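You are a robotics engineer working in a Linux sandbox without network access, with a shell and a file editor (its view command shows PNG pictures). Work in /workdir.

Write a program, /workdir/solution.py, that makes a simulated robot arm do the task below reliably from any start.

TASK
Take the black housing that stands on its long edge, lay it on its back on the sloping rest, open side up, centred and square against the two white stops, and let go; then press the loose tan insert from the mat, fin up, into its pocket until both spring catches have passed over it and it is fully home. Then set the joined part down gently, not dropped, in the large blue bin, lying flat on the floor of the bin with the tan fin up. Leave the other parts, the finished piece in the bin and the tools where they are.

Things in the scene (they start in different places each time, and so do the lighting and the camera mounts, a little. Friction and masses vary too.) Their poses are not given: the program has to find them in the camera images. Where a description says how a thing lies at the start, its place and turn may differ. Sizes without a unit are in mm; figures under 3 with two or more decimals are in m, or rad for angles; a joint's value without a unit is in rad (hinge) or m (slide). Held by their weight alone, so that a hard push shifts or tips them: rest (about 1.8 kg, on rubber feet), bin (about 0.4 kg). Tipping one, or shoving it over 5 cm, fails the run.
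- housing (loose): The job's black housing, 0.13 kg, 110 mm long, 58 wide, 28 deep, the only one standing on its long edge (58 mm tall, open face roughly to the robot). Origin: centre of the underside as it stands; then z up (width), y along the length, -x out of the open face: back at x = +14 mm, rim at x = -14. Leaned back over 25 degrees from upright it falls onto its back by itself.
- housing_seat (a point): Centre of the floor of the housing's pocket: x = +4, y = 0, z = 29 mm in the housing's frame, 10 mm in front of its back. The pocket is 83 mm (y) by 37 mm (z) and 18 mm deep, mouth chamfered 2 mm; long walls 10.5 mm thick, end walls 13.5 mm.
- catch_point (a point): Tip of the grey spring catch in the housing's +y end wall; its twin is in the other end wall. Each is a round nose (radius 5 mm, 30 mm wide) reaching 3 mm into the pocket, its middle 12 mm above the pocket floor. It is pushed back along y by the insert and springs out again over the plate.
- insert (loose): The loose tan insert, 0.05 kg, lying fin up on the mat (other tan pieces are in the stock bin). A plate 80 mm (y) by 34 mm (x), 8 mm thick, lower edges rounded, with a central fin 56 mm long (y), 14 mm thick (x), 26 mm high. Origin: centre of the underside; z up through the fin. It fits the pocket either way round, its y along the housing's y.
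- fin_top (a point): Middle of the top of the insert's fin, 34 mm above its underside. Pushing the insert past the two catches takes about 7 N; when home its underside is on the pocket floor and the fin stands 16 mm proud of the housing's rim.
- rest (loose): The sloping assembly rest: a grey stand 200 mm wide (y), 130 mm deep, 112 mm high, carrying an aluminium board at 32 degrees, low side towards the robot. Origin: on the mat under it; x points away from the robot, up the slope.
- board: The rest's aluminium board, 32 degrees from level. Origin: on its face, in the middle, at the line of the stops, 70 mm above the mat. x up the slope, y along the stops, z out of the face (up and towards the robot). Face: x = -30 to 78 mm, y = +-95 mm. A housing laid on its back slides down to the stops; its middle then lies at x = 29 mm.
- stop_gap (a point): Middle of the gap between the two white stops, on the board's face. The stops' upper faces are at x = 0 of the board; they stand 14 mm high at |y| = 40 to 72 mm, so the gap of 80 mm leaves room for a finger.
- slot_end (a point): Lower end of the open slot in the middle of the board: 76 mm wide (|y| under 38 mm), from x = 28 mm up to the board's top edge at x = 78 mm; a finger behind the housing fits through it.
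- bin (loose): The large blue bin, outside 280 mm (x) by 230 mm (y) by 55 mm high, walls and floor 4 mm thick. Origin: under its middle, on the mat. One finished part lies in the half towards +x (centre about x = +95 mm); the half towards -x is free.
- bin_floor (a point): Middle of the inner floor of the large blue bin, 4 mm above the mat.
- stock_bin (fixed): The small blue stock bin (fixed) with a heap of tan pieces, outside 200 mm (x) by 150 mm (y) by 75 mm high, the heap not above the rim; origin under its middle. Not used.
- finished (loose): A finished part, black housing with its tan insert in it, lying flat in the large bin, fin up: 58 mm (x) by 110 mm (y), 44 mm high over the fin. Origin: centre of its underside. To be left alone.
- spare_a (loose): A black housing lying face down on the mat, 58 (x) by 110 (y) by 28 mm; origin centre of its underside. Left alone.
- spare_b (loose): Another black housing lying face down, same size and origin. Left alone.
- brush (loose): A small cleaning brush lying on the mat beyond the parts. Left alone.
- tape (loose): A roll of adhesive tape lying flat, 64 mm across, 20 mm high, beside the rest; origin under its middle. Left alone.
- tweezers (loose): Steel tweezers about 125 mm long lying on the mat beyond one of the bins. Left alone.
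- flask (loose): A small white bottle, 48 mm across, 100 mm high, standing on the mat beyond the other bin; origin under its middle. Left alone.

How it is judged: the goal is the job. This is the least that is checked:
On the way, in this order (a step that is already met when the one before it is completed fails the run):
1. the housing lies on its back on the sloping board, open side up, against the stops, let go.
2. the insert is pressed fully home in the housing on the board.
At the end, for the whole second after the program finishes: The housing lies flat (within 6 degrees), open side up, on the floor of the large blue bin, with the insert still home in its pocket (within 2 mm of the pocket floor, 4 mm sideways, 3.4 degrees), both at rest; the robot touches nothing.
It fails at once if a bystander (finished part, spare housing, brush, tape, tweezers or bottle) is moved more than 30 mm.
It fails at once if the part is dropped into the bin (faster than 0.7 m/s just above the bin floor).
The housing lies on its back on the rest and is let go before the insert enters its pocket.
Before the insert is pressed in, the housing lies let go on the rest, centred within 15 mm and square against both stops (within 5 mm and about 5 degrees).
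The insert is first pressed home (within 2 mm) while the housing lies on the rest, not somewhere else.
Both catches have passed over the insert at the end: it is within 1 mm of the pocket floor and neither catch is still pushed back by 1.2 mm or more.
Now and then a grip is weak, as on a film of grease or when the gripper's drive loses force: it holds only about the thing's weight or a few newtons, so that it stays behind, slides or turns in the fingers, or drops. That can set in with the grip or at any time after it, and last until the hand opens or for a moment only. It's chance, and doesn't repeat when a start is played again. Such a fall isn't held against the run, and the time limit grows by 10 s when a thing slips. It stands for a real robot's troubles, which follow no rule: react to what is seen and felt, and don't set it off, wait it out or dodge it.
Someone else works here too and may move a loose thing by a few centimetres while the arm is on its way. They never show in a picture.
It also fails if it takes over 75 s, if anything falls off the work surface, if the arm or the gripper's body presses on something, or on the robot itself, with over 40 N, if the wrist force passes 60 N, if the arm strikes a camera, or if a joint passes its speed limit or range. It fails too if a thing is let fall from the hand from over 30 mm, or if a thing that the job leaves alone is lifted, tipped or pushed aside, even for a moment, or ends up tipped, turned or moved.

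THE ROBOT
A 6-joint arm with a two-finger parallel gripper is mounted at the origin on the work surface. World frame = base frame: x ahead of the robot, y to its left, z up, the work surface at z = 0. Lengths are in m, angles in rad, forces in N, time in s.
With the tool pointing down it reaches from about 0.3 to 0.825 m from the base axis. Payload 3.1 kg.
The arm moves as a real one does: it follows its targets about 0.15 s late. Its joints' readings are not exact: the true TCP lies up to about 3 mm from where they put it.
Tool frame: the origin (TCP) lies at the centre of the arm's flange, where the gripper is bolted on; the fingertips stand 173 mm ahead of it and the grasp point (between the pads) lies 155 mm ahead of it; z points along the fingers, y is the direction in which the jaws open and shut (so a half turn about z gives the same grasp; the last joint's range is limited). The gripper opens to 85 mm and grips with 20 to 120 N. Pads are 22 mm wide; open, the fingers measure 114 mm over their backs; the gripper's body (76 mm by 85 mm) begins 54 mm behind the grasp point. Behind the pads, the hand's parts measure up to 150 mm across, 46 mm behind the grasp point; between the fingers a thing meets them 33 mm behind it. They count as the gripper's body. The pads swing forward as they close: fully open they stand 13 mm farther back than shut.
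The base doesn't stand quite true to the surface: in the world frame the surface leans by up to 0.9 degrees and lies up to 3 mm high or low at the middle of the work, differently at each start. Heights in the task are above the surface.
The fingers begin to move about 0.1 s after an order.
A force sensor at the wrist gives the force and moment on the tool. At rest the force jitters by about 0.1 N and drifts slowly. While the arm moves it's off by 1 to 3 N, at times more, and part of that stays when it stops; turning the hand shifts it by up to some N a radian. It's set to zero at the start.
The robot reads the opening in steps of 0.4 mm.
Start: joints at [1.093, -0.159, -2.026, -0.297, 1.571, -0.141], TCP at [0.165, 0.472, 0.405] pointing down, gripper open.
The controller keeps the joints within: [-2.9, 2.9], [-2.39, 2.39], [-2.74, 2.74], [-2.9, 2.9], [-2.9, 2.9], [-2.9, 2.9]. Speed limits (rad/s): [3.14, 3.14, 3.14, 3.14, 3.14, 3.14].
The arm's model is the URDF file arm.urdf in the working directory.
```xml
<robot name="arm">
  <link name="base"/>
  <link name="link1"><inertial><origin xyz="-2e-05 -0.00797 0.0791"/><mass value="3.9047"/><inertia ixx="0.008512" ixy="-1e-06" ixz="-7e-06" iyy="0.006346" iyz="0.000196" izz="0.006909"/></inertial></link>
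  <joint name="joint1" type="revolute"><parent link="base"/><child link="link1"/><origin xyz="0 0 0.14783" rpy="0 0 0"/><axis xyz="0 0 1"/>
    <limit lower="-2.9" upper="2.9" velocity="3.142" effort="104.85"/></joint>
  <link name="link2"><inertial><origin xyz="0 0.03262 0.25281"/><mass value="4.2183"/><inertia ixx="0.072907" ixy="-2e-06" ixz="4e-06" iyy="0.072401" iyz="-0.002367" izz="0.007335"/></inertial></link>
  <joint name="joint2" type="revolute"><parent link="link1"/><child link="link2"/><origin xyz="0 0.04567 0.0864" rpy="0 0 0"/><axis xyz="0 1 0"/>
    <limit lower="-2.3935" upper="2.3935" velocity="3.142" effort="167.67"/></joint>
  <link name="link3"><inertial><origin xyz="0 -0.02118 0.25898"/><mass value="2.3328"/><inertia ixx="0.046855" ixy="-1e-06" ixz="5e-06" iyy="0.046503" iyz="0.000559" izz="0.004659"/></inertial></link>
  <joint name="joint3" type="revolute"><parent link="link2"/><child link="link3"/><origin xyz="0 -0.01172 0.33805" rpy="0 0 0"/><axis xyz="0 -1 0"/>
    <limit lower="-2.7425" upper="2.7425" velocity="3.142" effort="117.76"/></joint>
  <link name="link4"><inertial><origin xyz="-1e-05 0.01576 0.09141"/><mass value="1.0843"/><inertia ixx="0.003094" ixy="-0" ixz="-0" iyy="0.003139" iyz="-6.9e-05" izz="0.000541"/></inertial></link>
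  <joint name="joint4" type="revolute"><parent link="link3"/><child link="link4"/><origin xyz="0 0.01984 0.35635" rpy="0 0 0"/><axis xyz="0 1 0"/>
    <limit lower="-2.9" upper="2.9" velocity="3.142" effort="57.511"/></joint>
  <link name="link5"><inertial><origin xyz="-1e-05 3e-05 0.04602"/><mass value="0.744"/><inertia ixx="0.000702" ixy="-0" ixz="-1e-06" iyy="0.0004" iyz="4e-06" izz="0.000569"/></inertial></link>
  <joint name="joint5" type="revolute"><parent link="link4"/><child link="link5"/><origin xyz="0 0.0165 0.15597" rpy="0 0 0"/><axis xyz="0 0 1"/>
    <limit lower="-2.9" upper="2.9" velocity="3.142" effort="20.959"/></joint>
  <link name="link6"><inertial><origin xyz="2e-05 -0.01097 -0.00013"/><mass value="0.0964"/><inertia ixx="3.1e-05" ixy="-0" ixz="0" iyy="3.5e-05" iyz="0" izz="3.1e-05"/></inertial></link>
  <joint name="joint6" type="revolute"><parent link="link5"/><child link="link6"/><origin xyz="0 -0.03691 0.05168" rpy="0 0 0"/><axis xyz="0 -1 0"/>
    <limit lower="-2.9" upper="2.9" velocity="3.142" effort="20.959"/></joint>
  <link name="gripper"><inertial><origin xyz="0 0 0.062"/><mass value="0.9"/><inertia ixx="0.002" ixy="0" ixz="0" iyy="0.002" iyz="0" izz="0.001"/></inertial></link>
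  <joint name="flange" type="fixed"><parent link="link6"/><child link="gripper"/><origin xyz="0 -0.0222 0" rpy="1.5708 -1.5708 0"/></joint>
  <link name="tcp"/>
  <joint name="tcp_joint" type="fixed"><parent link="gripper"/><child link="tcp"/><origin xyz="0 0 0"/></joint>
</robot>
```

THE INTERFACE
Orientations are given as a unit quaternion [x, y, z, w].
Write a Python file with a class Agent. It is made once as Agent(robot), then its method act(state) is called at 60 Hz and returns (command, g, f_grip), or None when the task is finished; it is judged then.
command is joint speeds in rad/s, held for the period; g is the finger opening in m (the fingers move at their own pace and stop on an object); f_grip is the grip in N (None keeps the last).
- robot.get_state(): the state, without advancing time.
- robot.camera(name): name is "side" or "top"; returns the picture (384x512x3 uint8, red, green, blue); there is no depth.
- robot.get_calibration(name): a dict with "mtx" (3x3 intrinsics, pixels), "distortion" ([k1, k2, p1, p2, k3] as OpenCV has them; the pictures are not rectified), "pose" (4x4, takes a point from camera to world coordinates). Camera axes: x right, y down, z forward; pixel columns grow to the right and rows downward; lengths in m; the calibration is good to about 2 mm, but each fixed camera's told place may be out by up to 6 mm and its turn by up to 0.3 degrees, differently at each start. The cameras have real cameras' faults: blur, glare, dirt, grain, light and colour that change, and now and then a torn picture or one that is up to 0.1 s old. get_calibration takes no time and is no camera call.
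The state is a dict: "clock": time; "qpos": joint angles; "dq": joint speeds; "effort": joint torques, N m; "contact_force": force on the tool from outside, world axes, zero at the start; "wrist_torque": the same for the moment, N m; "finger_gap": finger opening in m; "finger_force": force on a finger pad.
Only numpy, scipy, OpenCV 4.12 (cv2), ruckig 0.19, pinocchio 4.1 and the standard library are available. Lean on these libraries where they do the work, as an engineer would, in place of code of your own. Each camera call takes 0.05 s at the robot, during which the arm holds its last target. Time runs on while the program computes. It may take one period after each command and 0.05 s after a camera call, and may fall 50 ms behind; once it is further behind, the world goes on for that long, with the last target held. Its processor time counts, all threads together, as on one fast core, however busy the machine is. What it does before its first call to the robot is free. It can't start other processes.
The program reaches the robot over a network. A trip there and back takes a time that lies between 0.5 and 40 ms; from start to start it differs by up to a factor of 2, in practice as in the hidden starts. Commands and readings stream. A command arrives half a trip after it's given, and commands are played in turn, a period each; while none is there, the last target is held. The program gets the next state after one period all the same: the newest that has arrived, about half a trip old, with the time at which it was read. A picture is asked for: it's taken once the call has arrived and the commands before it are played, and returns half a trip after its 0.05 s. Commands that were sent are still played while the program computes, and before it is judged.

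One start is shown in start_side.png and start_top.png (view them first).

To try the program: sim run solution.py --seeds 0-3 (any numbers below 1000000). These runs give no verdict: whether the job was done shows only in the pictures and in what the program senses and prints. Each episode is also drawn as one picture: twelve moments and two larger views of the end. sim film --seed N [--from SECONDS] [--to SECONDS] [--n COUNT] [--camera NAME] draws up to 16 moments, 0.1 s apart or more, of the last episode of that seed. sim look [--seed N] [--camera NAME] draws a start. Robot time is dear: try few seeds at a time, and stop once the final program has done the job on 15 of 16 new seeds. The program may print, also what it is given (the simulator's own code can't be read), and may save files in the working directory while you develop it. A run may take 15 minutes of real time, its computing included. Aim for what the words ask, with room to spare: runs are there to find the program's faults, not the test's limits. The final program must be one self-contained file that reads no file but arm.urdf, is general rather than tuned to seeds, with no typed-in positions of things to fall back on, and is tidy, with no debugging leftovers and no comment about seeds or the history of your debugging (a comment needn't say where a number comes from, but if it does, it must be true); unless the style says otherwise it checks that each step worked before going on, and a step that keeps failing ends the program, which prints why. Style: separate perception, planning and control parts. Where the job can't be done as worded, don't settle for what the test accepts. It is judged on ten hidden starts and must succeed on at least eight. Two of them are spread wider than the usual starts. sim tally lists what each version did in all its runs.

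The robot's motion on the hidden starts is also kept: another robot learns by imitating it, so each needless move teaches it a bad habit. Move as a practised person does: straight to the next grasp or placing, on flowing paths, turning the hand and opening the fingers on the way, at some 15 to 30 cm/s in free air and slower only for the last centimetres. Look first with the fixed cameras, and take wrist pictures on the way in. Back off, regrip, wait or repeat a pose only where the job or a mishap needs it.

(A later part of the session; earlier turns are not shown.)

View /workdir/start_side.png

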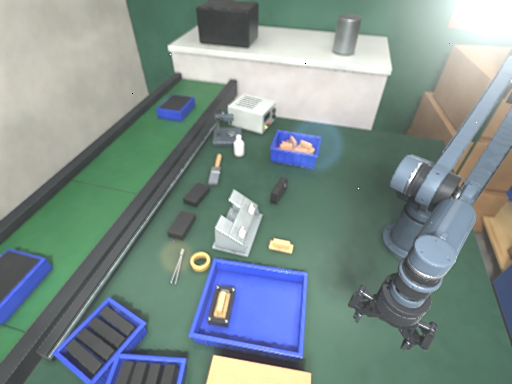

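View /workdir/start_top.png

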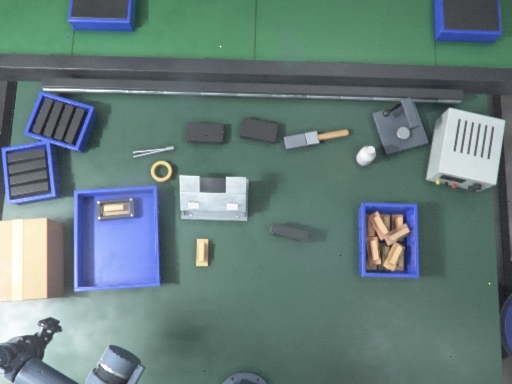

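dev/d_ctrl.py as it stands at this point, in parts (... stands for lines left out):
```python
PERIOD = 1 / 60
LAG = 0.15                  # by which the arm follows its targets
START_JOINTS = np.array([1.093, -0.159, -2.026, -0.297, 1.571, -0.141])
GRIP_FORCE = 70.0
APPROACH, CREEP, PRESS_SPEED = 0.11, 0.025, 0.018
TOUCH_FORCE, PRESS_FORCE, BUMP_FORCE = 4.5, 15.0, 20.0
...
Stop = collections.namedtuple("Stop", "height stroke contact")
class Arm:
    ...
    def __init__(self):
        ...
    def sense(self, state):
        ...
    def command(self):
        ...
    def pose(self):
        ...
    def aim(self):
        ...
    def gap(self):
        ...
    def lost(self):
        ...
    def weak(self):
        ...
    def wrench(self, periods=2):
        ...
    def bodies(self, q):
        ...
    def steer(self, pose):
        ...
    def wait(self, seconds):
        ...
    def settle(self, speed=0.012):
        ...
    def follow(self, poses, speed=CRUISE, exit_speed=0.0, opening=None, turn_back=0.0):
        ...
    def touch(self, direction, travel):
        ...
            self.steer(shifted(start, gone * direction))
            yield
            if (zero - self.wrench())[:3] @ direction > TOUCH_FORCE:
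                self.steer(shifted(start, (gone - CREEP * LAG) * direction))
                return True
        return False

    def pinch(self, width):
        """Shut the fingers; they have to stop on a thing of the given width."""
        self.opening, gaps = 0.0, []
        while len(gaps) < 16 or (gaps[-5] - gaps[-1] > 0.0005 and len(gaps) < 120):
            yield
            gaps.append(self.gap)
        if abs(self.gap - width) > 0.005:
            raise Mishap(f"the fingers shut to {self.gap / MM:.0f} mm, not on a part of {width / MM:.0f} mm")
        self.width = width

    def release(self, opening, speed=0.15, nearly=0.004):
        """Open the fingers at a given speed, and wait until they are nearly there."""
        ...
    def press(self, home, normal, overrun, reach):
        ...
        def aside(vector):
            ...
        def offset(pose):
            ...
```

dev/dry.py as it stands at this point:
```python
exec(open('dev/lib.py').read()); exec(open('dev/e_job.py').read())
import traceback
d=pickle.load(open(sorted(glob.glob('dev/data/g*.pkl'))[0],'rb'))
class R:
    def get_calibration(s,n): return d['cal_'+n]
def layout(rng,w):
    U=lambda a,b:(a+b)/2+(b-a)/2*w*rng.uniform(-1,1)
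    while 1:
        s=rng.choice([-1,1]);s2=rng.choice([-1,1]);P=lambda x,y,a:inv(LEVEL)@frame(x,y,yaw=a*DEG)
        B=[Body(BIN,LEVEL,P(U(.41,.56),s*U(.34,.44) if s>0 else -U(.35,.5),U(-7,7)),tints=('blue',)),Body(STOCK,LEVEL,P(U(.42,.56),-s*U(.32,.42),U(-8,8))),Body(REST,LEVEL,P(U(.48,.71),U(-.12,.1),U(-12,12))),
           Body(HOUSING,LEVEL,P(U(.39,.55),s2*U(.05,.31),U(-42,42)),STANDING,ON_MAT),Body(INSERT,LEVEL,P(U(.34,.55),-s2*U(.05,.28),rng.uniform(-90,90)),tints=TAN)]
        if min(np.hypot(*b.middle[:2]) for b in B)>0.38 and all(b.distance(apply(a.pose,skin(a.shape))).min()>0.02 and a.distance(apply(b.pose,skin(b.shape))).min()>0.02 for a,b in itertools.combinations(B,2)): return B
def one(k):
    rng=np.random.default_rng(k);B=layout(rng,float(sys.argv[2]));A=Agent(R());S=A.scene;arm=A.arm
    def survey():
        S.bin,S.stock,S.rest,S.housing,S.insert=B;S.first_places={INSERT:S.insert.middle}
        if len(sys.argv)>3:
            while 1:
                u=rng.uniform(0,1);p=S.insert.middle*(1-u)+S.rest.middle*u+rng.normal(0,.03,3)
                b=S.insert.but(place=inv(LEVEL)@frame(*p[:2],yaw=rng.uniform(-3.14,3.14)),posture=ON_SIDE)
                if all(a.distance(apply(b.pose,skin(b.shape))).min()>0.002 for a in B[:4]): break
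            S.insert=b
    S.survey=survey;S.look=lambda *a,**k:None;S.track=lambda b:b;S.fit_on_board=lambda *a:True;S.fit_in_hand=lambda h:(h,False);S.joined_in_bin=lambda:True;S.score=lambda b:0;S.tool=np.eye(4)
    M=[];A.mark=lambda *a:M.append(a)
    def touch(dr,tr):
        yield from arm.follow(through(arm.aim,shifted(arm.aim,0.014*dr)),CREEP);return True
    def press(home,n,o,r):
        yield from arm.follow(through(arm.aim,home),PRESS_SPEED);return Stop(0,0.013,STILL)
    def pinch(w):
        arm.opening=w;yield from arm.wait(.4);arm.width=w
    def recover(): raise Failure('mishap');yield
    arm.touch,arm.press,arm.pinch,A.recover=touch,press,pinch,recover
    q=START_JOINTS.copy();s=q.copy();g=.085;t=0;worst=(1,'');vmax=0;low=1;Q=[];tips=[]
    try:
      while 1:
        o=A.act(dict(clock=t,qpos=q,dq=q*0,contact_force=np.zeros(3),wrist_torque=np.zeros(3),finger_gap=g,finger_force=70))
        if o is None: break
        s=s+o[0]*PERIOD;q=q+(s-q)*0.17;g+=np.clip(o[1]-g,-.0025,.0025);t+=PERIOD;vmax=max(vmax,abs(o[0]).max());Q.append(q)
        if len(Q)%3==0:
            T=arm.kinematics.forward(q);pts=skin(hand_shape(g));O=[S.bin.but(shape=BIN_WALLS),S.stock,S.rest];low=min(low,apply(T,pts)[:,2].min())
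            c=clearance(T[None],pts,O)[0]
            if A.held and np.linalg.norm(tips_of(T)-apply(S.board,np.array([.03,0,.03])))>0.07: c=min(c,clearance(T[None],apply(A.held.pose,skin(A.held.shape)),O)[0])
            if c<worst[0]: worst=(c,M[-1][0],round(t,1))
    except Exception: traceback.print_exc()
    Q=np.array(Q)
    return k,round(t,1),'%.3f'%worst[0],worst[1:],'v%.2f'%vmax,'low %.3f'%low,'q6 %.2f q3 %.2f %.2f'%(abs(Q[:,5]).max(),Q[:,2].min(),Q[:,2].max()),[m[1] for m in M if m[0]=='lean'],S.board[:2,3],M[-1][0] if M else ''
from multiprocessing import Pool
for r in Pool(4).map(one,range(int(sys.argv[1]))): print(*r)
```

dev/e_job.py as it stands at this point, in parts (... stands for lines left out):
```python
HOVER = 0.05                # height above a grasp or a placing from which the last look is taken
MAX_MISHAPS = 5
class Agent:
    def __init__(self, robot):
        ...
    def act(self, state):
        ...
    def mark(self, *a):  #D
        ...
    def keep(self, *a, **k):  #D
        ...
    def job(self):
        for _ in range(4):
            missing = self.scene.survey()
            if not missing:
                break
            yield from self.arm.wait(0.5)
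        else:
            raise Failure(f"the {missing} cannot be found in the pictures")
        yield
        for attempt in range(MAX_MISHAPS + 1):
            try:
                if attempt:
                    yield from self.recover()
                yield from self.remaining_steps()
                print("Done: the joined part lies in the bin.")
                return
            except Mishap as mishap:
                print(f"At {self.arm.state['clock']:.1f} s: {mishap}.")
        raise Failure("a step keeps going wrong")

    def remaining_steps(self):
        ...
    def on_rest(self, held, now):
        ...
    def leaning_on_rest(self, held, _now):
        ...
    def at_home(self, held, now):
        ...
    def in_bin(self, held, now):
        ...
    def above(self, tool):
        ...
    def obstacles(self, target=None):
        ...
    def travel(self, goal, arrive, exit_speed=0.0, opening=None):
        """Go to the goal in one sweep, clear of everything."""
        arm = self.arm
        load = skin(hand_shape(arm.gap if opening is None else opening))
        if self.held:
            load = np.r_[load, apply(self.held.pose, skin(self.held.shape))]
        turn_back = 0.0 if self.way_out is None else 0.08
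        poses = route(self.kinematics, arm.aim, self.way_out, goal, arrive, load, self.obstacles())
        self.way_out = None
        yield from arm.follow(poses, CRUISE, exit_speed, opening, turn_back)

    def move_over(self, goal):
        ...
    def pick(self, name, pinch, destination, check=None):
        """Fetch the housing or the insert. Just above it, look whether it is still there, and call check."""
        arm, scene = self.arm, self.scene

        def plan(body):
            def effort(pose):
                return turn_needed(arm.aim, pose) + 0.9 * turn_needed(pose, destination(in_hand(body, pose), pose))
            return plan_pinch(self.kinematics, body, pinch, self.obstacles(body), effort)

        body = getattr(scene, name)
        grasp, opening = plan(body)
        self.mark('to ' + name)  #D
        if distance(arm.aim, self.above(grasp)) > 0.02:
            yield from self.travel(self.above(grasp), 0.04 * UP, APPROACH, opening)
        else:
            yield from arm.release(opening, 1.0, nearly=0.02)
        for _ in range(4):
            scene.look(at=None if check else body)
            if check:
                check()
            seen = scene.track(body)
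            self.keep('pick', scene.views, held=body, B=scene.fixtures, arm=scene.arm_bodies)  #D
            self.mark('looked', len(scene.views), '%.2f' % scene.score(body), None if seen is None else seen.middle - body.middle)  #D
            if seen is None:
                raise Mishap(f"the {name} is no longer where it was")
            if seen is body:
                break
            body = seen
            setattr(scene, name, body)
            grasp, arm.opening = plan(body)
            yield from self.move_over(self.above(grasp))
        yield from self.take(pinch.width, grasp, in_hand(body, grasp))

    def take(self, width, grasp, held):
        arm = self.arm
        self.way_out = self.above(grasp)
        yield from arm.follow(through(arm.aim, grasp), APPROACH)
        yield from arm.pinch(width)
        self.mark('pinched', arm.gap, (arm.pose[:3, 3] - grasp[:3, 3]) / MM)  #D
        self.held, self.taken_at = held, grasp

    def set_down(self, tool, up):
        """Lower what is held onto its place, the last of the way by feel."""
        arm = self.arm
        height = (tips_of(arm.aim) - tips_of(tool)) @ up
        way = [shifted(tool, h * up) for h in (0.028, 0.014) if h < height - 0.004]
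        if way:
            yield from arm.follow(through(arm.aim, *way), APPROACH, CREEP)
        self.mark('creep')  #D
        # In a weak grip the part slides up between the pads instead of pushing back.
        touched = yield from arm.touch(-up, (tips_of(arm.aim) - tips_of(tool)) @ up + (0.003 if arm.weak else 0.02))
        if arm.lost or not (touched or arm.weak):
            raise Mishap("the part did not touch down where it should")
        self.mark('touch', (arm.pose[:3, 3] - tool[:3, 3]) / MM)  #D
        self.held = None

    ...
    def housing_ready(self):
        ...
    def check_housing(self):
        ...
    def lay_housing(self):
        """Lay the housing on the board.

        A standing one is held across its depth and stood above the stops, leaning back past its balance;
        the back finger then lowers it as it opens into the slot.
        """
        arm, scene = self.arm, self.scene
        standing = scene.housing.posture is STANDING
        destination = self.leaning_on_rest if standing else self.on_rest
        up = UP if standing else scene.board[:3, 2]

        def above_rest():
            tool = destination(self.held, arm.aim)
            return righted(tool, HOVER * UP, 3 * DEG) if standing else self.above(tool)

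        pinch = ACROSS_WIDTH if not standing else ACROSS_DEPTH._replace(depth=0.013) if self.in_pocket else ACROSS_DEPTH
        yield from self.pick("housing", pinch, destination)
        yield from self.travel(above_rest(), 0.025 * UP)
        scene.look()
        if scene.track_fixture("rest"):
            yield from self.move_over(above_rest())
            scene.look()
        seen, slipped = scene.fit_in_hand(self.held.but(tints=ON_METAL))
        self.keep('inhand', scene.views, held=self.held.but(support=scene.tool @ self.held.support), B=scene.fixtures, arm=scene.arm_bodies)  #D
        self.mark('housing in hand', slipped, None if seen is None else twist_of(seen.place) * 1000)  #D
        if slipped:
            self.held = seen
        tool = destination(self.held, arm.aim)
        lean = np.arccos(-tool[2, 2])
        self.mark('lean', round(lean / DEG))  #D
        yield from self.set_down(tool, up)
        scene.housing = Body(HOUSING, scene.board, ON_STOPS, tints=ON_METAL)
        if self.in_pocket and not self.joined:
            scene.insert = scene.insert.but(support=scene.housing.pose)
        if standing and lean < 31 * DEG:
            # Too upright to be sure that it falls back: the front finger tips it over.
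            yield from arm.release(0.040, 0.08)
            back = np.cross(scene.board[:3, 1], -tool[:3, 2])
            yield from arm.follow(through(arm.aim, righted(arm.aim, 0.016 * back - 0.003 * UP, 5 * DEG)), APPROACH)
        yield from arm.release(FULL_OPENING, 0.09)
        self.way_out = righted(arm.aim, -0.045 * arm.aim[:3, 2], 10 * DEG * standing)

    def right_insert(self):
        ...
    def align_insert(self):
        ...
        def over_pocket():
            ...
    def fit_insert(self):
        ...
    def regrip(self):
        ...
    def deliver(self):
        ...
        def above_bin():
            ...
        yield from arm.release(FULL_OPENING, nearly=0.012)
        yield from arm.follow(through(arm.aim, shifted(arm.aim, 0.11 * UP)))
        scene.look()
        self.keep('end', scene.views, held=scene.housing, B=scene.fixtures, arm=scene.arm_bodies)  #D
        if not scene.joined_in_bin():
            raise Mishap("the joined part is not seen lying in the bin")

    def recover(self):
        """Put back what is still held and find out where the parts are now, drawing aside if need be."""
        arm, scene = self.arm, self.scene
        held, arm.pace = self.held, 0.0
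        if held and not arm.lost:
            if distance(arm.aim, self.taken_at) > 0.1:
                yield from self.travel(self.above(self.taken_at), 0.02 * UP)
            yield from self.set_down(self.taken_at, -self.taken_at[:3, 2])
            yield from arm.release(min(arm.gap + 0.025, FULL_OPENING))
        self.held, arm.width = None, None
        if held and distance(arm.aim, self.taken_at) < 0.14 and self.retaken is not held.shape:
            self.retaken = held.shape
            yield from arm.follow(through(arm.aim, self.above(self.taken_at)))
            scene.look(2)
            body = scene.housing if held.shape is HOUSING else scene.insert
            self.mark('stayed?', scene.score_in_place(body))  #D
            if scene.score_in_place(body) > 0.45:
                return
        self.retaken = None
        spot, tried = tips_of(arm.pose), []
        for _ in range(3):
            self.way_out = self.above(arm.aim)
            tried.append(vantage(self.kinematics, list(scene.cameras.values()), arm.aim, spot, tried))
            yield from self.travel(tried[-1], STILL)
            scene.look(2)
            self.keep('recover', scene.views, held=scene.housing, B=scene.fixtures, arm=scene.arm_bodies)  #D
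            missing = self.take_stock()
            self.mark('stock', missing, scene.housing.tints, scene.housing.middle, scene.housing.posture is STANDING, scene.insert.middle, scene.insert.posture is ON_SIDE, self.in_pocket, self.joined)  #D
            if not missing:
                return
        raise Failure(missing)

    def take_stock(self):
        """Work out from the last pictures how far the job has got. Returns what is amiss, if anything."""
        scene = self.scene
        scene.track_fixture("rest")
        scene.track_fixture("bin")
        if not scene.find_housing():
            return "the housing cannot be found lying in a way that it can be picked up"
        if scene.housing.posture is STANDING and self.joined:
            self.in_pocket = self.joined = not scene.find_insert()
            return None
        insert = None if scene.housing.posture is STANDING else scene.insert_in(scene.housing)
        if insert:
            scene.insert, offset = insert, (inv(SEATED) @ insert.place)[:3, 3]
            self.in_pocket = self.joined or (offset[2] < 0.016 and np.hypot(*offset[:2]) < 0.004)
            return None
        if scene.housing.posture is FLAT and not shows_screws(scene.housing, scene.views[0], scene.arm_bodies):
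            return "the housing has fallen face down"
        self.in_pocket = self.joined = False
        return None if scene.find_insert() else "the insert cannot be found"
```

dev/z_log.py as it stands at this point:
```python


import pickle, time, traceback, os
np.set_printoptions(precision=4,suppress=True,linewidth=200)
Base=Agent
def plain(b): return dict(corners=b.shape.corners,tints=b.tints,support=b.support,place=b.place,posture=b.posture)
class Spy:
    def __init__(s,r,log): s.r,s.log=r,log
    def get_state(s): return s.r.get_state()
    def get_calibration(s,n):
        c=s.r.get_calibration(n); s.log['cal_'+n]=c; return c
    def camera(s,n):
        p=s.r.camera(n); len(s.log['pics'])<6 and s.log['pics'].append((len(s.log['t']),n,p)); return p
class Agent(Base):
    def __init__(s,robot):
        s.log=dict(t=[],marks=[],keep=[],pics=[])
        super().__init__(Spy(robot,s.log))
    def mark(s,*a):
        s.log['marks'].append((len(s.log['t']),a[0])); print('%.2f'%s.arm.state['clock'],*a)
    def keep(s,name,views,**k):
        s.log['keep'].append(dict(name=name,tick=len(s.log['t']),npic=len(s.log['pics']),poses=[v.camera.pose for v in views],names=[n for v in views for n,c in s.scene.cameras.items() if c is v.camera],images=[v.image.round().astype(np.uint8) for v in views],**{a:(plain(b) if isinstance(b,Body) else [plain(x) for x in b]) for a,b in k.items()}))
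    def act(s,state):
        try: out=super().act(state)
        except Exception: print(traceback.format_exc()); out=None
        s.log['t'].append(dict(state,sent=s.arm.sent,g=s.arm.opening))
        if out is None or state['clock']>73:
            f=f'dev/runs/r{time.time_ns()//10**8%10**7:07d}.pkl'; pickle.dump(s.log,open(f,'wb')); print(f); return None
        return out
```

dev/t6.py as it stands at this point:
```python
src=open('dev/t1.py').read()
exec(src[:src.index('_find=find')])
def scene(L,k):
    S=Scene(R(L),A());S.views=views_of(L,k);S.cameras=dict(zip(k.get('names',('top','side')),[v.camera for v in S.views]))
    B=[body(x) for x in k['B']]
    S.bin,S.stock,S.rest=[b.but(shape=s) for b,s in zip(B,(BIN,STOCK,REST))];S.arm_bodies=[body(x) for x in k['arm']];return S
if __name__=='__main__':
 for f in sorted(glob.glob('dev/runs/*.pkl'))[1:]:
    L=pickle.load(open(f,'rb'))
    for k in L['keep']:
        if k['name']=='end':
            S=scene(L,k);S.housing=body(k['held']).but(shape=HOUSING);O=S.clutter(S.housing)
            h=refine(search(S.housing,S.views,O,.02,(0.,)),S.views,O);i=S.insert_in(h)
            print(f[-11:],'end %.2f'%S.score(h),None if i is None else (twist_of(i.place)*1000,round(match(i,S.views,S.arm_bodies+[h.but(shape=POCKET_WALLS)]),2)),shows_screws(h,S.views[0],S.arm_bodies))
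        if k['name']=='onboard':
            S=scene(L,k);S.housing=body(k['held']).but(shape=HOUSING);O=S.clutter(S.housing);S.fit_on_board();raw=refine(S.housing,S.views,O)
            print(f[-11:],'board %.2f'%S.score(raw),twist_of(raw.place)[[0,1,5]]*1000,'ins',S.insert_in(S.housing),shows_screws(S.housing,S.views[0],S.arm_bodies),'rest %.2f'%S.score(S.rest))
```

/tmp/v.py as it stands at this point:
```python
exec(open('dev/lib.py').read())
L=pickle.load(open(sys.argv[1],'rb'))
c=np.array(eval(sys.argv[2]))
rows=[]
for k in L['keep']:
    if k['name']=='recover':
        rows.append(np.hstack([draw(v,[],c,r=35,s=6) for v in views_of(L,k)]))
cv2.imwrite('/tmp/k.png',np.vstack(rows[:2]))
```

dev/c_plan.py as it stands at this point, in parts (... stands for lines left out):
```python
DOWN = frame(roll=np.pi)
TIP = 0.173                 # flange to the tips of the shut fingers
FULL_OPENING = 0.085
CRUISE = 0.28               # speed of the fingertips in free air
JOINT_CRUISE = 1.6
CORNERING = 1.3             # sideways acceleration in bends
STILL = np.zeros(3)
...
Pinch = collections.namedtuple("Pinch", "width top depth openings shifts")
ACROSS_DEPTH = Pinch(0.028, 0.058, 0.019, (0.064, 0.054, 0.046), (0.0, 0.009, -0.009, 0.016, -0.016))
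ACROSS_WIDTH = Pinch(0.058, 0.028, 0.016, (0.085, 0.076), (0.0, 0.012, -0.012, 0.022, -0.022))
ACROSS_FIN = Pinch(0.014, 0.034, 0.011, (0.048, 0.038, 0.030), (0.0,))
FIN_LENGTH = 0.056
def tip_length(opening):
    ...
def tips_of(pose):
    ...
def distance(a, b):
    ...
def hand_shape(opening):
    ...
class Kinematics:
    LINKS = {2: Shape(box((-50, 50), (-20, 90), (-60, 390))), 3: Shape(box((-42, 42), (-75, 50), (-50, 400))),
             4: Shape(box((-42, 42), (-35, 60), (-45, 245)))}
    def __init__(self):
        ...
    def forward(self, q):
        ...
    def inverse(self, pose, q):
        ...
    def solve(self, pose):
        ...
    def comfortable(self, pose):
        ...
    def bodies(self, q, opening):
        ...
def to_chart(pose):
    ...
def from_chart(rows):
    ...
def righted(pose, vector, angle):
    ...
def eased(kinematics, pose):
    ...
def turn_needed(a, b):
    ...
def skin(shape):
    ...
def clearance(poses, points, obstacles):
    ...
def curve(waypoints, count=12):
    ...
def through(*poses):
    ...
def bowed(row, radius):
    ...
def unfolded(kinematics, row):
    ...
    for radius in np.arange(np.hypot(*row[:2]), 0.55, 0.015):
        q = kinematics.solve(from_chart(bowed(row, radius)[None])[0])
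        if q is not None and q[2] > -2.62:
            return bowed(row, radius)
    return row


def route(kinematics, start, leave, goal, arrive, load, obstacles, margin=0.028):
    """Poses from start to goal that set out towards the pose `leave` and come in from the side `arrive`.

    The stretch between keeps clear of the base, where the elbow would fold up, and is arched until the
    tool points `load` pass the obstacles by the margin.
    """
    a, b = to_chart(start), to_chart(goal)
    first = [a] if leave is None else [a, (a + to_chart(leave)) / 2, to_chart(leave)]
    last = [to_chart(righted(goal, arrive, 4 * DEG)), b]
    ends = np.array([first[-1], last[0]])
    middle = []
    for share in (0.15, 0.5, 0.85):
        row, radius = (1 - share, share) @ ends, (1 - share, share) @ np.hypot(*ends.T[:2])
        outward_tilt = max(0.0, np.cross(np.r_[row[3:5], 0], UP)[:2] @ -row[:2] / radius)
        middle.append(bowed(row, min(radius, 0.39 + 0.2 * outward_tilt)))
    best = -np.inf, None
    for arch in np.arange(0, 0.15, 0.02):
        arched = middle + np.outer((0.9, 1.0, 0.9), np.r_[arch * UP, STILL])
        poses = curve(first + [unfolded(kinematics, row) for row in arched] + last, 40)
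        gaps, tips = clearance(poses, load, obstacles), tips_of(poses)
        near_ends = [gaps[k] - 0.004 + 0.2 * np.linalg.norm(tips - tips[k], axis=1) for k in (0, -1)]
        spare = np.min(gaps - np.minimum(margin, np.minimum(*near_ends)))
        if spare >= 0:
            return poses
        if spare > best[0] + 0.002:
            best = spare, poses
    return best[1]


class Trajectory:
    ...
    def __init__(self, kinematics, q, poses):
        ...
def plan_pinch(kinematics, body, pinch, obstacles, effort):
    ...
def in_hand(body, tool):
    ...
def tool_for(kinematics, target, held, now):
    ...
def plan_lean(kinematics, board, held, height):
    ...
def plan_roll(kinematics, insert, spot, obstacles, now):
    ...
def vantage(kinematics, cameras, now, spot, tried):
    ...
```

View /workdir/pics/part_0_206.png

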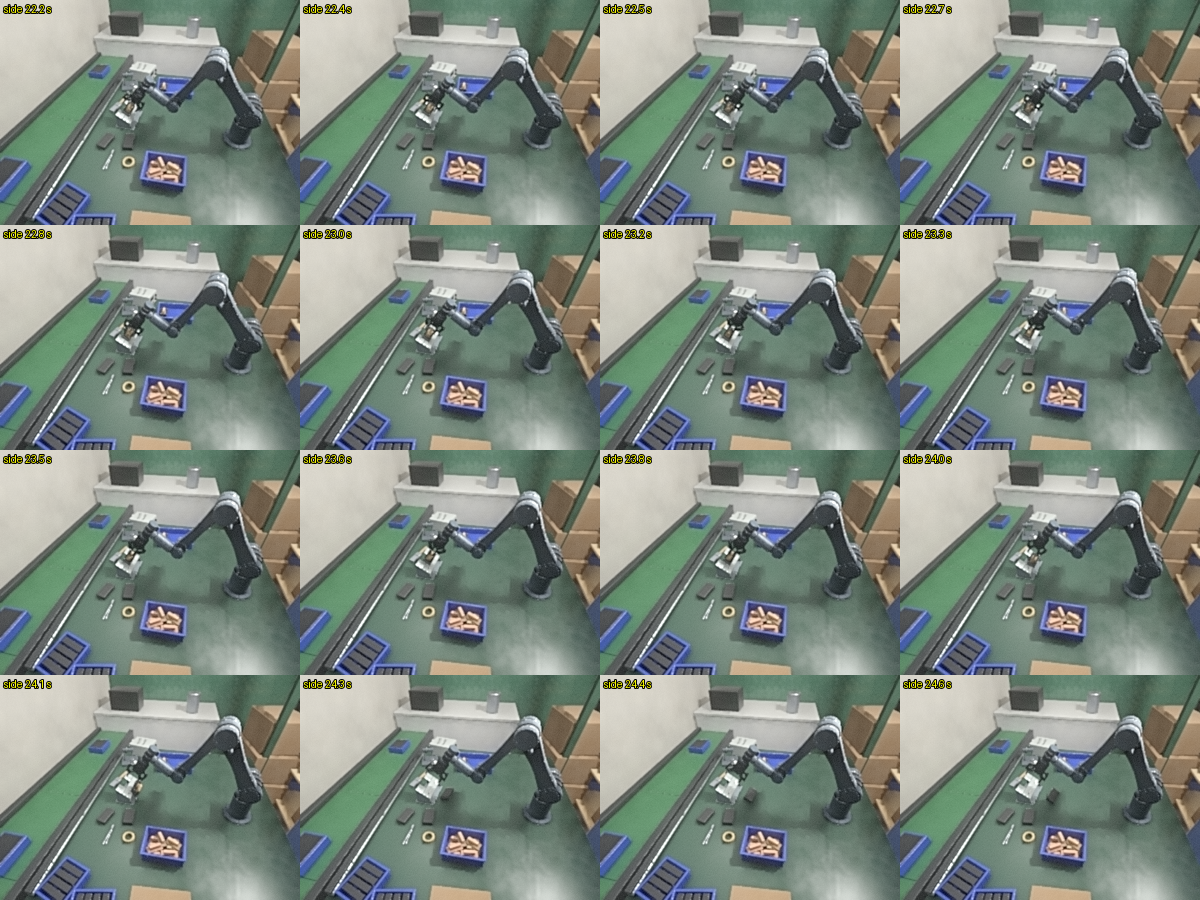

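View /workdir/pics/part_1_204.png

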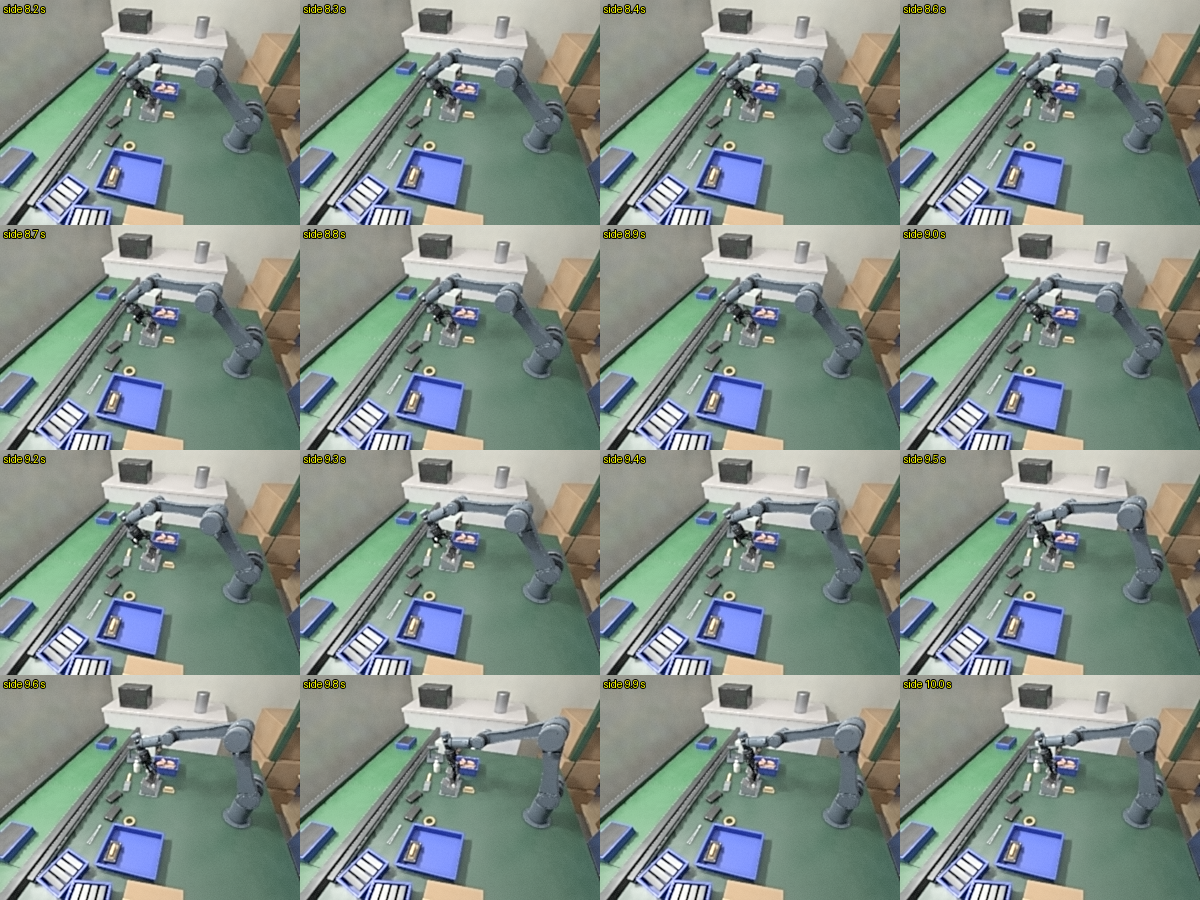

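```bash
cd /workdir; python - <<'E'
p='dev/d_ctrl.py';s=open(p).read()
s=s.replace('''    def pinch(self, width):
        """Shut the fingers; they have to stop on a thing of the given width."""
        self.opening, gaps = 0.0, []
        while len(gaps) < 16 or (gaps[-5] - gaps[-1] > 0.0005 and len(gaps) < 120):
            yield
            gaps.append(self.gap)
''','''    def shut(self):
        """Shut the fingers until they stop."""
        self.opening, gaps = 0.0, []
        while len(gaps) < 16 or (gaps[-5] - gaps[-1] > 0.0005 and len(gaps) < 120):
            yield
            gaps.append(self.gap)

    def pinch(self, width):
        """Shut the fingers; they have to stop on a thing of the given width."""
        yield from self.shut()
''')
open(p,'w').write(s)
p='dev/e_job.py';s=open(p).read()
def rep(a,b):
    global s
    assert s.count(a)==1,a
    s=s.replace(a,b)
rep("""        self.way_out = self.above(grasp)
        yield from arm.follow(through(arm.aim, grasp), APPROACH)
        yield from arm.pinch(width)
""","""        self.way_out = self.above(grasp)
        yield from arm.follow(through(arm.aim, grasp), APPROACH)
        yield from arm.pinch(width)
""")
rep("""        self.held, self.taken_at = held, grasp
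""","""        # Lifted straight up, a part that slips falls back into its place.
        self.held, self.taken_at, self.way_out = held, grasp, shifted(grasp, HOVER * UP)
""")
rep('''    def set_down(self, tool, up):
        """Lower what is held onto its place, the last of the way by feel."""''','''    def set_down(self, tool, up, by_feel=0.014):
        """Lower what is held onto its place, the last of the way by feel."""''')
rep("for h in (0.028, 0.014) if","for h in (by_feel + 0.014, by_feel) if")
rep("""            seen = scene.track(body)
""","""            seen = body if body.shape is INSERT and self.in_pocket else scene.track(body)
""")
rep("""        if self.in_pocket and not self.joined:
            scene.insert = scene.insert.but(support=scene.housing.pose)
""","")
rep("""        arm, scene = self.arm, self.scene
        yield from self.pick("insert",""","""        arm, scene = self.arm, self.scene
        if self.in_pocket:
            scene.insert = Body(INSERT, scene.housing.pose, frame(z=0.003) @ SEATED, tints=TAN)
        yield from self.pick("insert",""")
a=s.index("    def recover(self):");b=s.index("            self.retaken = held.shape")
s=s[:a]+'''    def put_back(self):
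        """Put what is still in the fingers back where it was taken from. Returns whether they had caught it
        anew as it slipped: it then hangs lower, and a housing may hang by the insert, pulling that out."""
        arm = self.arm
        caught = arm.lost
        if caught:
            yield from arm.shut()
            if arm.gap < 0.005:
                return False
            arm.width, self.joined = arm.gap, False
        by_feel = 0.04 if caught else 0.014
        if distance(arm.aim, self.taken_at) > 0.1:
            yield from self.travel(shifted(self.taken_at, (by_feel + 0.035) * UP), 0.02 * UP)
        yield from self.set_down(self.taken_at, UP, by_feel)
        yield from arm.release(min(arm.gap + (0.006 if self.in_pocket and caught else 0.025), FULL_OPENING))
        return caught

    def recover(self):
        """Empty the hand and find out where the parts are now, drawing aside if need be."""
        arm, scene = self.arm, self.scene
        held, arm.pace = self.held, 0.0
        simple = held and not (yield from self.put_back())
        self.held, arm.width = None, None
        if simple and distance(arm.aim, self.taken_at) < 0.14 and self.retaken is not held.shape:
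'''+s[b:]
rep("""            self.in_pocket = self.joined or (offset[2] < 0.016 and np.hypot(*offset[:2]) < 0.004)
""","""            self.in_pocket = self.joined or np.hypot(*insert.place[:2, 3]) < 0.004
""")
rep("scene.insert, offset = insert, (inv(SEATED) @ insert.place)[:3, 3]","scene.insert = insert")
open(p,'w').write(s)
E
cat dev/[a-e]_*.py dev/z_log.py | sed "s/state\['clock'\]>73/state['clock']>10.5/" > dev/trial.py; sim run dev/trial.py --seeds 204 | sed 's/np\.float..//g'
cat dev/[a-e]_*.py dev/z_log.py | sed "s/state\['clock'\]>73/state['clock']>6.5/" > dev/trial.py; sim run dev/trial.py --seeds 206-207 | sed 's/np\.float..//g'
```

```text
seed 204: ran (13.09 s, 1.4 s of it while the program computed)
  peaks (forces smoothed over 0.04 s; joint_speed as a share of its limit): {'wrist_N': 28.17, 'joint_speed': 0.51}
  printed:
    0.63 to housing
    2.62 looked 1 0.46 [0. 0. 0.]
    3.73 pinched 0.026424 [ 0.4247 -0.9419  0.3745]
    5.91 housing in hand False [  4.8499   4.4334  -2.2397  -0.4702   1.3202 -14.1587]
    5.91 lean 44
    6.65 creep
    7.22 touch [-0.4223 -1.2897  3.6883]
    7.95 to insert
    At 8.9 s: the hand bumped into something.
    10.48 stock None ('dark',) [ 0.5855 -0.142   0.0976] False [ 0.4542 -0.1311  0.0174] False False False
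    10.48 to insert
    dev/runs/r2243436.pkl
seed 204 drawn, picture: /workdir/pics/film_63_204.png
1 run
seed 206: ran (7.81 s, 1.42 s of it while the program computed)
  peaks (forces smoothed over 0.04 s; joint_speed as a share of its limit): {'wrist_N': 3.38, 'joint_speed': 0.35}; upsets: ['housing was moved 22 mm at 3.2 s']
  printed:
    0.82 to housing
    3.67 looked 1 0.20 None
    At 3.7 s: the housing is no longer where it was.
    5.23 stock None ('black',) [ 0.5417 -0.0207  0.0305] True [0.4863 0.0933 0.018 ] False False False
    5.23 to housing
    dev/runs/r2243616.pkl
seed 207: ran (7.81 s, 1.58 s of it while the program computed)
  peaks (forces smoothed over 0.04 s; joint_speed as a share of its limit): {'wrist_N': 3.05, 'joint_speed': 0.34}; upsets: ['housing was moved 16 mm at 2.6 s']
  printed:
    0.83 to housing
    3.50 looked 1 0.02 None
    At 3.5 s: the housing is no longer where it was.
    5.08 stock None ('black',) [ 0.5053 -0.0327  0.0302] True [0.412  0.1338 0.0188] False False False
    5.08 to housing
    dev/runs/r2243620.pkl
seed 206 drawn, picture: /workdir/pics/film_65_206.png
seed 207 drawn, picture: /workdir/pics/film_65_207.png
2 run
```

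```bash
cd /workdir; cat > /tmp/b.py <<'E'
src=open('dev/t6.py').read();exec(src[:src.index("if __name__")])
L=pickle.load(open('dev/runs/r2243436.pkl','rb'));K=Kinematics()
k=[k for k in L['keep'] if k['name']=='recover'][0];S=scene(L,k);H=body(k['held'])
t0=[t for t,m in L['marks'] if m=='to insert'][0]
for t in L['t'][t0:t0+66:3]:
    P=K.forward(np.array(t['qpos']));A_=K.forward(t['sent']);pts=skin(hand_shape(min(.085,t['finger_gap'])))
    print('%.2f'%t['clock'],apply(inv(S.rest.pose),tips_of(P))*1000,'tilt %.0f turn %.0f'%(np.arccos(-P[2,2])/DEG,to_chart(P)[5]/DEG),'gap %.3f'%t['finger_gap'],np.array([clearance(p[None],pts,[b])[0] for p in (P,A_) for b in (S.rest,H)])*1000,t['contact_force'])
rows=[]
for f in ('r2243616','r2243620'):
    L=pickle.load(open(f'dev/runs/{f}.pkl','rb'))
    k=[k for k in L['keep'] if k['name']=='pick'][0];S=scene(L,k);h=body(k['held']).but(shape=HOUSING);S.housing=h
    true=body([k for k in L['keep'] if k['name']=='recover'][0]['held'])
    k2=[k for k in L['keep'] if k['name']=='recover'][0];S2=scene(L,k2);S2.housing=h;true=S2.track(h);print(true.middle-h.middle,turn_between(true.pose,h.pose)/DEG,k['names'],'true score',S.score(true),S.score_in_place(true),'old',S.score_in_place(h),[in_sight(true,[v.camera],S.arm_bodies) for v in S.views])
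    rows.append(np.hstack([draw(S.views[0],x,h.middle,35,7,S.arm_bodies) for x in ([],[h,true])]))
cv2.imwrite('/tmp/k.png',np.vstack(rows))
E
python /tmp/b.py
```

View /tmp/k.png

```text
7.95 [  3.003   0.261 113.863] tilt 44 turn 92 gap 0.082 [23.632 11.977 23.974 11.333] [-0.386 -0.467 -0.001]
8.00 [  2.924   0.345 113.66 ] tilt 44 turn 92 gap 0.085 [23.547 13.131 23.973 12.239] [-0.204 -0.499 -0.448]
8.05 [  2.735   0.328 113.803] tilt 44 turn 92 gap 0.085 [23.572 13.007 24.703 11.841] [-0.897 -0.308  0.052]
8.10 [  2.729   0.349 113.799] tilt 44 turn 92 gap 0.085 [23.55  13.008 26.968 13.609] [-0.484 -0.378  0.074]
8.15 [  2.695   0.42  113.688] tilt 44 turn 92 gap 0.085 [23.476 13.088 26.965 19.801] [-0.551 -0.515 -0.162]
8.20 [  3.594   0.584 113.5  ] tilt 44 turn 92 gap 0.085 [23.417 13.643 26.984 28.339] [ 0.129 -0.387 -0.316]
8.25 [  5.54    0.719 113.889] tilt 43 turn 92 gap 0.085 [25.095 14.104 26.762 38.634] [-0.616 -0.812 -1.673]
8.30 [  9.022   0.815 116.78 ] tilt 42 turn 92 gap 0.085 [26.257 15.497 26.272 46.272] [-0.791 -0.307 -1.413]
8.35 [ 13.905   0.778 121.79 ] tilt 40 turn 92 gap 0.085 [26.442 23.359 28.385 48.385] [ 0.217  0.387 -1.194]
8.40 [ 18.766   0.953 127.688] tilt 38 turn 92 gap 0.085 [26.525 31.835 26.335 46.335] [ 1.903 -0.344 -1.055]
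8.45 [ 22.106   1.672 132.969] tilt 37 turn 91 gap 0.085 [26.515 38.621 21.836 41.364] [ 0.448 -0.642  0.795]
8.50 [ 22.783   2.529 136.512] tilt 35 turn 89 gap 0.085 [26.582 42.022 18.851 34.915] [ 0.306 -0.221  1.153]
8.55 [ 20.673   3.013 138.28 ] tilt 33 turn 87 gap 0.085 [25.399 41.883 15.325 27.674] [ 0.356  0.925 -0.81 ]
8.60 [ 16.46    3.427 138.756] tilt 31 turn 84 gap 0.085 [23.042 39.063 20.841 19.865] [ 0.575 -0.176 -0.266]
8.65 [ 10.83    3.958 138.42 ] tilt 30 turn 80 gap 0.083 [20.688 33.057 23.189 10.125] [ 0.143 -0.772 -0.809]
8.70 [  4.177   4.541 137.582] tilt 28 turn 76 gap 0.076 [19.167 23.519 29.013  4.053] [-0.158  0.13  -1.297]
8.75 [ -3.198   5.14  136.428] tilt 27 turn 72 gap 0.069 [19.624 13.212 31.626  3.626] [ 0.921 -2.208 -0.353]
8.80 [-11.097   5.772 135.103] tilt 25 turn 68 gap 0.062 [26.788  4.465 34.843 10.047] [ 0.226 -1.739  0.329]
8.85 [-15.806   5.958 135.658] tilt 23 turn 64 gap 0.055 [29.861  2.624 31.001 16.502] [10.497  1.265  8.231]
8.90 [-19.894   5.946 139.263] tilt 20 turn 59 gap 0.049 [34.     6.    36.653 22.653] [10.587  2.05  17.053]
8.95 [-26.583   6.774 141.388] tilt 18 turn 55 gap 0.048 [41.152 13.152 32.891 18.891] [11.686  4.242 25.824]
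9.00 [-34.374   7.23  142.849] tilt 16 turn 50 gap 0.048 [44.508 20.11  38.202 11.039] [ 5.454  3.884 29.183]
[-0.007  0.021 -0.   ] 0.9597062221616744 ['side'] true score 0.2639172123927696 0.2786258809706744 old 0.21067670981089273 [0.9999999999642857]
[ 0.016  0.002 -0.   ] 0.6874211321894474 ['side'] true score 0.21584237790575214 0.22649720135857077 old 0.04330738067626953 [0.9999999999642857]
```

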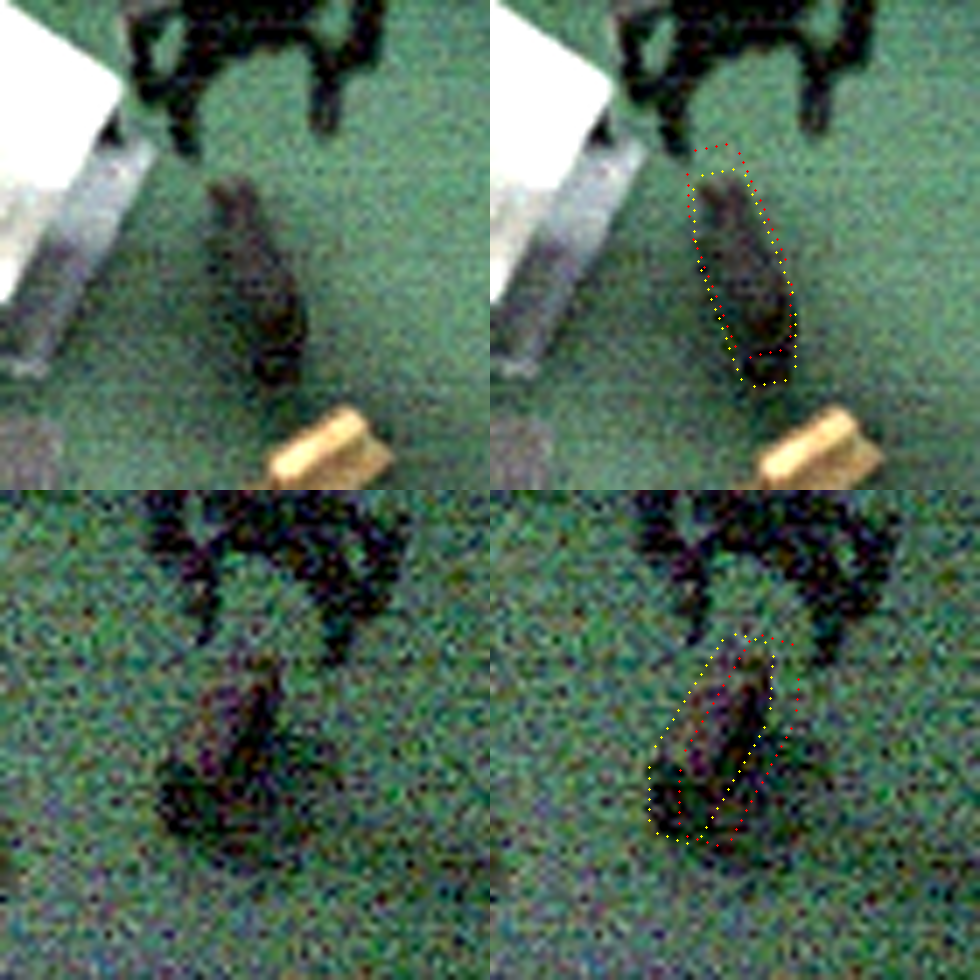

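```bash
cd /workdir; python - <<'E'
s=open('dev/dry.py').read()
s=s.replace("            if c<worst[0]","""            if M[-1][0]=='to insert' and len(Q)-M[-1][-1]>25: hc=min(hc,clearance(T[None],pts,[S.housing])[0])
            top=max(top,tips_of(T)[2]) if t>4 else 0
            if c<worst[0]""").replace("low=1;","low=1;hc=1;top=0;").replace("M.append(a)","M.append(a+(len(Q),))").replace("'low %.3f'%low,","'hc %.3f top %.3f'%(hc,top),")
open('dev/dry.py','w').write(s)
E
OMP_NUM_THREADS=1 python dev/dry.py 80 1.2 > /tmp/old.txt
python - <<'E'
p='dev/c_plan.py';s=open(p).read()
def rep(a,b):
    global s
    assert s.count(a)==1,a
    s=s.replace(a,b)
rep("arrive, load, obstacles, margin","arrive, loads, obstacles, margin")
rep("""    tool points `load` pass the obstacles by the margin.
""","""    tool points pass the obstacles by the margin. `loads` holds those points on setting out and on arriving.
""")
rep("""        gaps, tips = clearance(poses, load, obstacles), tips_of(poses)
        near_ends = [gaps[k] - 0.004 + 0.2 * np.linalg.norm(tips - tips[k], axis=1) for k in (0, -1)]
""","""        gaps = np.full(len(poses), np.inf)
        for load, stretch in zip(loads, (slice(None, 27), slice(-27, None))):
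            gaps[stretch] = np.minimum(gaps[stretch], clearance(poses[stretch], load, obstacles))
        along = np.r_[0, np.cumsum(np.linalg.norm(np.diff(tips_of(poses), axis=0), axis=1))]
        near_ends = [gaps[k] - 0.004 + 0.2 * abs(along - along[k]) for k in (0, -1)]
""")
open(p,'w').write(s)
p='dev/e_job.py';s=open(p).read()
rep("""        load = skin(hand_shape(arm.gap if opening is None else opening))
        if self.held:
            load = np.r_[load, apply(self.held.pose, skin(self.held.shape))]
""","""        loads = [skin(hand_shape(gap)) for gap in (arm.gap, opening or arm.gap)]
        if self.held:
            loads = [np.r_[load, apply(self.held.pose, skin(self.held.shape))] for load in loads]
""")
rep("arrive, load, self.obst","arrive, loads, self.obst")
rep("""        for _ in range(4):
            scene.look(at=None if check else body)
            if check:
                check()
            seen = body if body.shape is INSERT and self.in_pocket else scene.track(body)
""","""        for _ in range(4):
            for shots in (1, 5):
                scene.look(shots, at=None if check else body)
                if check:
                    check()
                seen = body if body.shape is INSERT and self.in_pocket else scene.track(body)
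                if seen:
                    break
""")
open(p,'w').write(s)
E
OMP_NUM_THREADS=1 python dev/dry.py 80 1.2 > /tmp/new.txt
cat > /tmp/s.py <<'E'
import re,numpy as np
for f in('old','new'):
    R=[];
    for l in open(f'/tmp/{f}.txt'):
        m=re.match(r'(\d+) ([\d.]+) (\S+) .*hc (\S+) top (\S+)',l)
        if m:R.append(list(map(float,m.groups())))
        else: print(l.strip())
    R=np.array(R);print(f,'t',np.percentile(R[:,1],[0,50,100]),'clear',np.sort(R[:,2])[:6],'hc',np.sort(R[:,3])[:8],'top',np.percentile(R[:,4],[10,50,90,100]))
E
python /tmp/s.py
```

```text
Done: the joined part lies in the bin.
Done: the joined part lies in the bin.
Done: the joined part lies in the bin.
Done: the joined part lies in the bin.
Done: the joined part lies in the bin.
Done: the joined part lies in the bin.
Done: the joined part lies in the bin.
Done: the joined part lies in the bin.
Done: the joined part lies in the bin.
Done: the joined part lies in the bin.
Done: the joined part lies in the bin.
Done: the joined part lies in the bin.
Done: the joined part lies in the bin.
Done: the joined part lies in the bin.
Done: the joined part lies in the bin.
Done: the joined part lies in the bin.
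Done: the joined part lies in the bin.
Done: the joined part lies in the bin.
Done: the joined part lies in the bin.
Done: the joined part lies in the bin.
Done: the joined part lies in the bin.
Done: the joined part lies in the bin.
Done: the joined part lies in the bin.
Done: the joined part lies in the bin.
Done: the joined part lies in the bin.
Done: the joined part lies in the bin.
Done: the joined part lies in the bin.
Done: the joined part lies in the bin.
Done: the joined part lies in the bin.
Done: the joined part lies in the bin.
Done: the joined part lies in the bin.
Done: the joined part lies in the bin.
Done: the joined part lies in the bin.
Done: the joined part lies in the bin.
Done: the joined part lies in the bin.
Done: the joined part lies in the bin.
Done: the joined part lies in the bin.
Done: the joined part lies in the bin.
Done: the joined part lies in the bin.
Done: the joined part lies in the bin.
Done: the joined part lies in the bin.
Done: the joined part lies in the bin.
Done: the joined part lies in the bin.
Done: the joined part lies in the bin.
Done: the joined part lies in the bin.
Done: the joined part lies in the bin.
Done: the joined part lies in the bin.
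Done: the joined part lies in the bin.
Done: the joined part lies in the bin.
Done: the joined part lies in the bin.
Done: the joined part lies in the bin.
Done: the joined part lies in the bin.
Done: the joined part lies in the bin.
Done: the joined part lies in the bin.
Done: the joined part lies in the bin.
Done: the joined part lies in the bin.
Done: the joined part lies in the bin.
Done: the joined part lies in the bin.
Done: the joined part lies in the bin.
Done: the joined part lies in the bin.
Done: the joined part lies in the bin.
Done: the joined part lies in the bin.
Done: the joined part lies in the bin.
Done: the joined part lies in the bin.
Done: the joined part lies in the bin.
Done: the joined part lies in the bin.
Done: the joined part lies in the bin.
Done: the joined part lies in the bin.
Done: the joined part lies in the bin.
Done: the joined part lies in the bin.
Done: the joined part lies in the bin.
Done: the joined part lies in the bin.
Done: the joined part lies in the bin.
Done: the joined part lies in the bin.
Done: the joined part lies in the bin.
Done: the joined part lies in the bin.
Done: the joined part lies in the bin.
Done: the joined part lies in the bin.
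Done: the joined part lies in the bin.
Done: the joined part lies in the bin.
old t [19.7 21.3 26.3] clear [-0.004  0.     0.007  0.008  0.009  0.009] hc [0.004 0.004 0.005 0.005 0.006 0.006 0.007 0.009] top [0.177  0.182  0.2358 0.28  ]
Done: the joined part lies in the bin.
Done: the joined part lies in the bin.
Done: the joined part lies in the bin.
Done: the joined part lies in the bin.
Done: the joined part lies in the bin.
Done: the joined part lies in the bin.
Done: the joined part lies in the bin.
Done: the joined part lies in the bin.
Done: the joined part lies in the bin.
Done: the joined part lies in the bin.
Done: the joined part lies in the bin.
Done: the joined part lies in the bin.
Done: the joined part lies in the bin.
Done: the joined part lies in the bin.
Done: the joined part lies in the bin.
Done: the joined part lies in the bin.
Done: the joined part lies in the bin.
Done: the joined part lies in the bin.
Done: the joined part lies in the bin.
Done: the joined part lies in the bin.
Done: the joined part lies in the bin.
Done: the joined part lies in the bin.
Done: the joined part lies in the bin.
Done: the joined part lies in the bin.
Done: the joined part lies in the bin.
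Done: the joined part lies in the bin.
Done: the joined part lies in the bin.
Done: the joined part lies in the bin.
Done: the joined part lies in the bin.
Done: the joined part lies in the bin.
Done: the joined part lies in the bin.
Done: the joined part lies in the bin.
Done: the joined part lies in the bin.
Done: the joined part lies in the bin.
Done: the joined part lies in the bin.
Done: the joined part lies in the bin.
Done: the joined part lies in the bin.
Done: the joined part lies in the bin.
Done: the joined part lies in the bin.
Done: the joined part lies in the bin.
Done: the joined part lies in the bin.
Done: the joined part lies in the bin.
Done: the joined part lies in the bin.
Done: the joined part lies in the bin.
Done: the joined part lies in the bin.
Done: the joined part lies in the bin.
Done: the joined part lies in the bin.
Done: the joined part lies in the bin.
Done: the joined part lies in the bin.
Done: the joined part lies in the bin.
Done: the joined part lies in the bin.
Done: the joined part lies in the bin.
Done: the joined part lies in the bin.
Done: the joined part lies in the bin.
Done: the joined part lies in the bin.
Done: the joined part lies in the bin.
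Done: the joined part lies in the bin.
Done: the joined part lies in the bin.
Done: the joined part lies in the bin.
Done: the joined part lies in the bin.
Done: the joined part lies in the bin.
Done: the joined part lies in the bin.
Done: the joined part lies in the bin.
Done: the joined part lies in the bin.
Done: the joined part lies in the bin.
Done: the joined part lies in the bin.
Done: the joined part lies in the bin.
Done: the joined part lies in the bin.
Done: the joined part lies in the bin.
Done: the joined part lies in the bin.
Done: the joined part lies in the bin.
Done: the joined part lies in the bin.
Done: the joined part lies in the bin.
Done: the joined part lies in the bin.
Done: the joined part lies in the bin.
Done: the joined part lies in the bin.
Done: the joined part lies in the bin.
Done: the joined part lies in the bin.
Done: the joined part lies in the bin.
Done: the joined part lies in the bin.
new t [19.8 21.4 26.4] clear [-0.003  0.     0.008  0.008  0.009  0.009] hc [0.02  0.022 0.023 0.026 0.027 0.028 0.028 0.028] top [0.18   0.188  0.2358 0.28  ]
```

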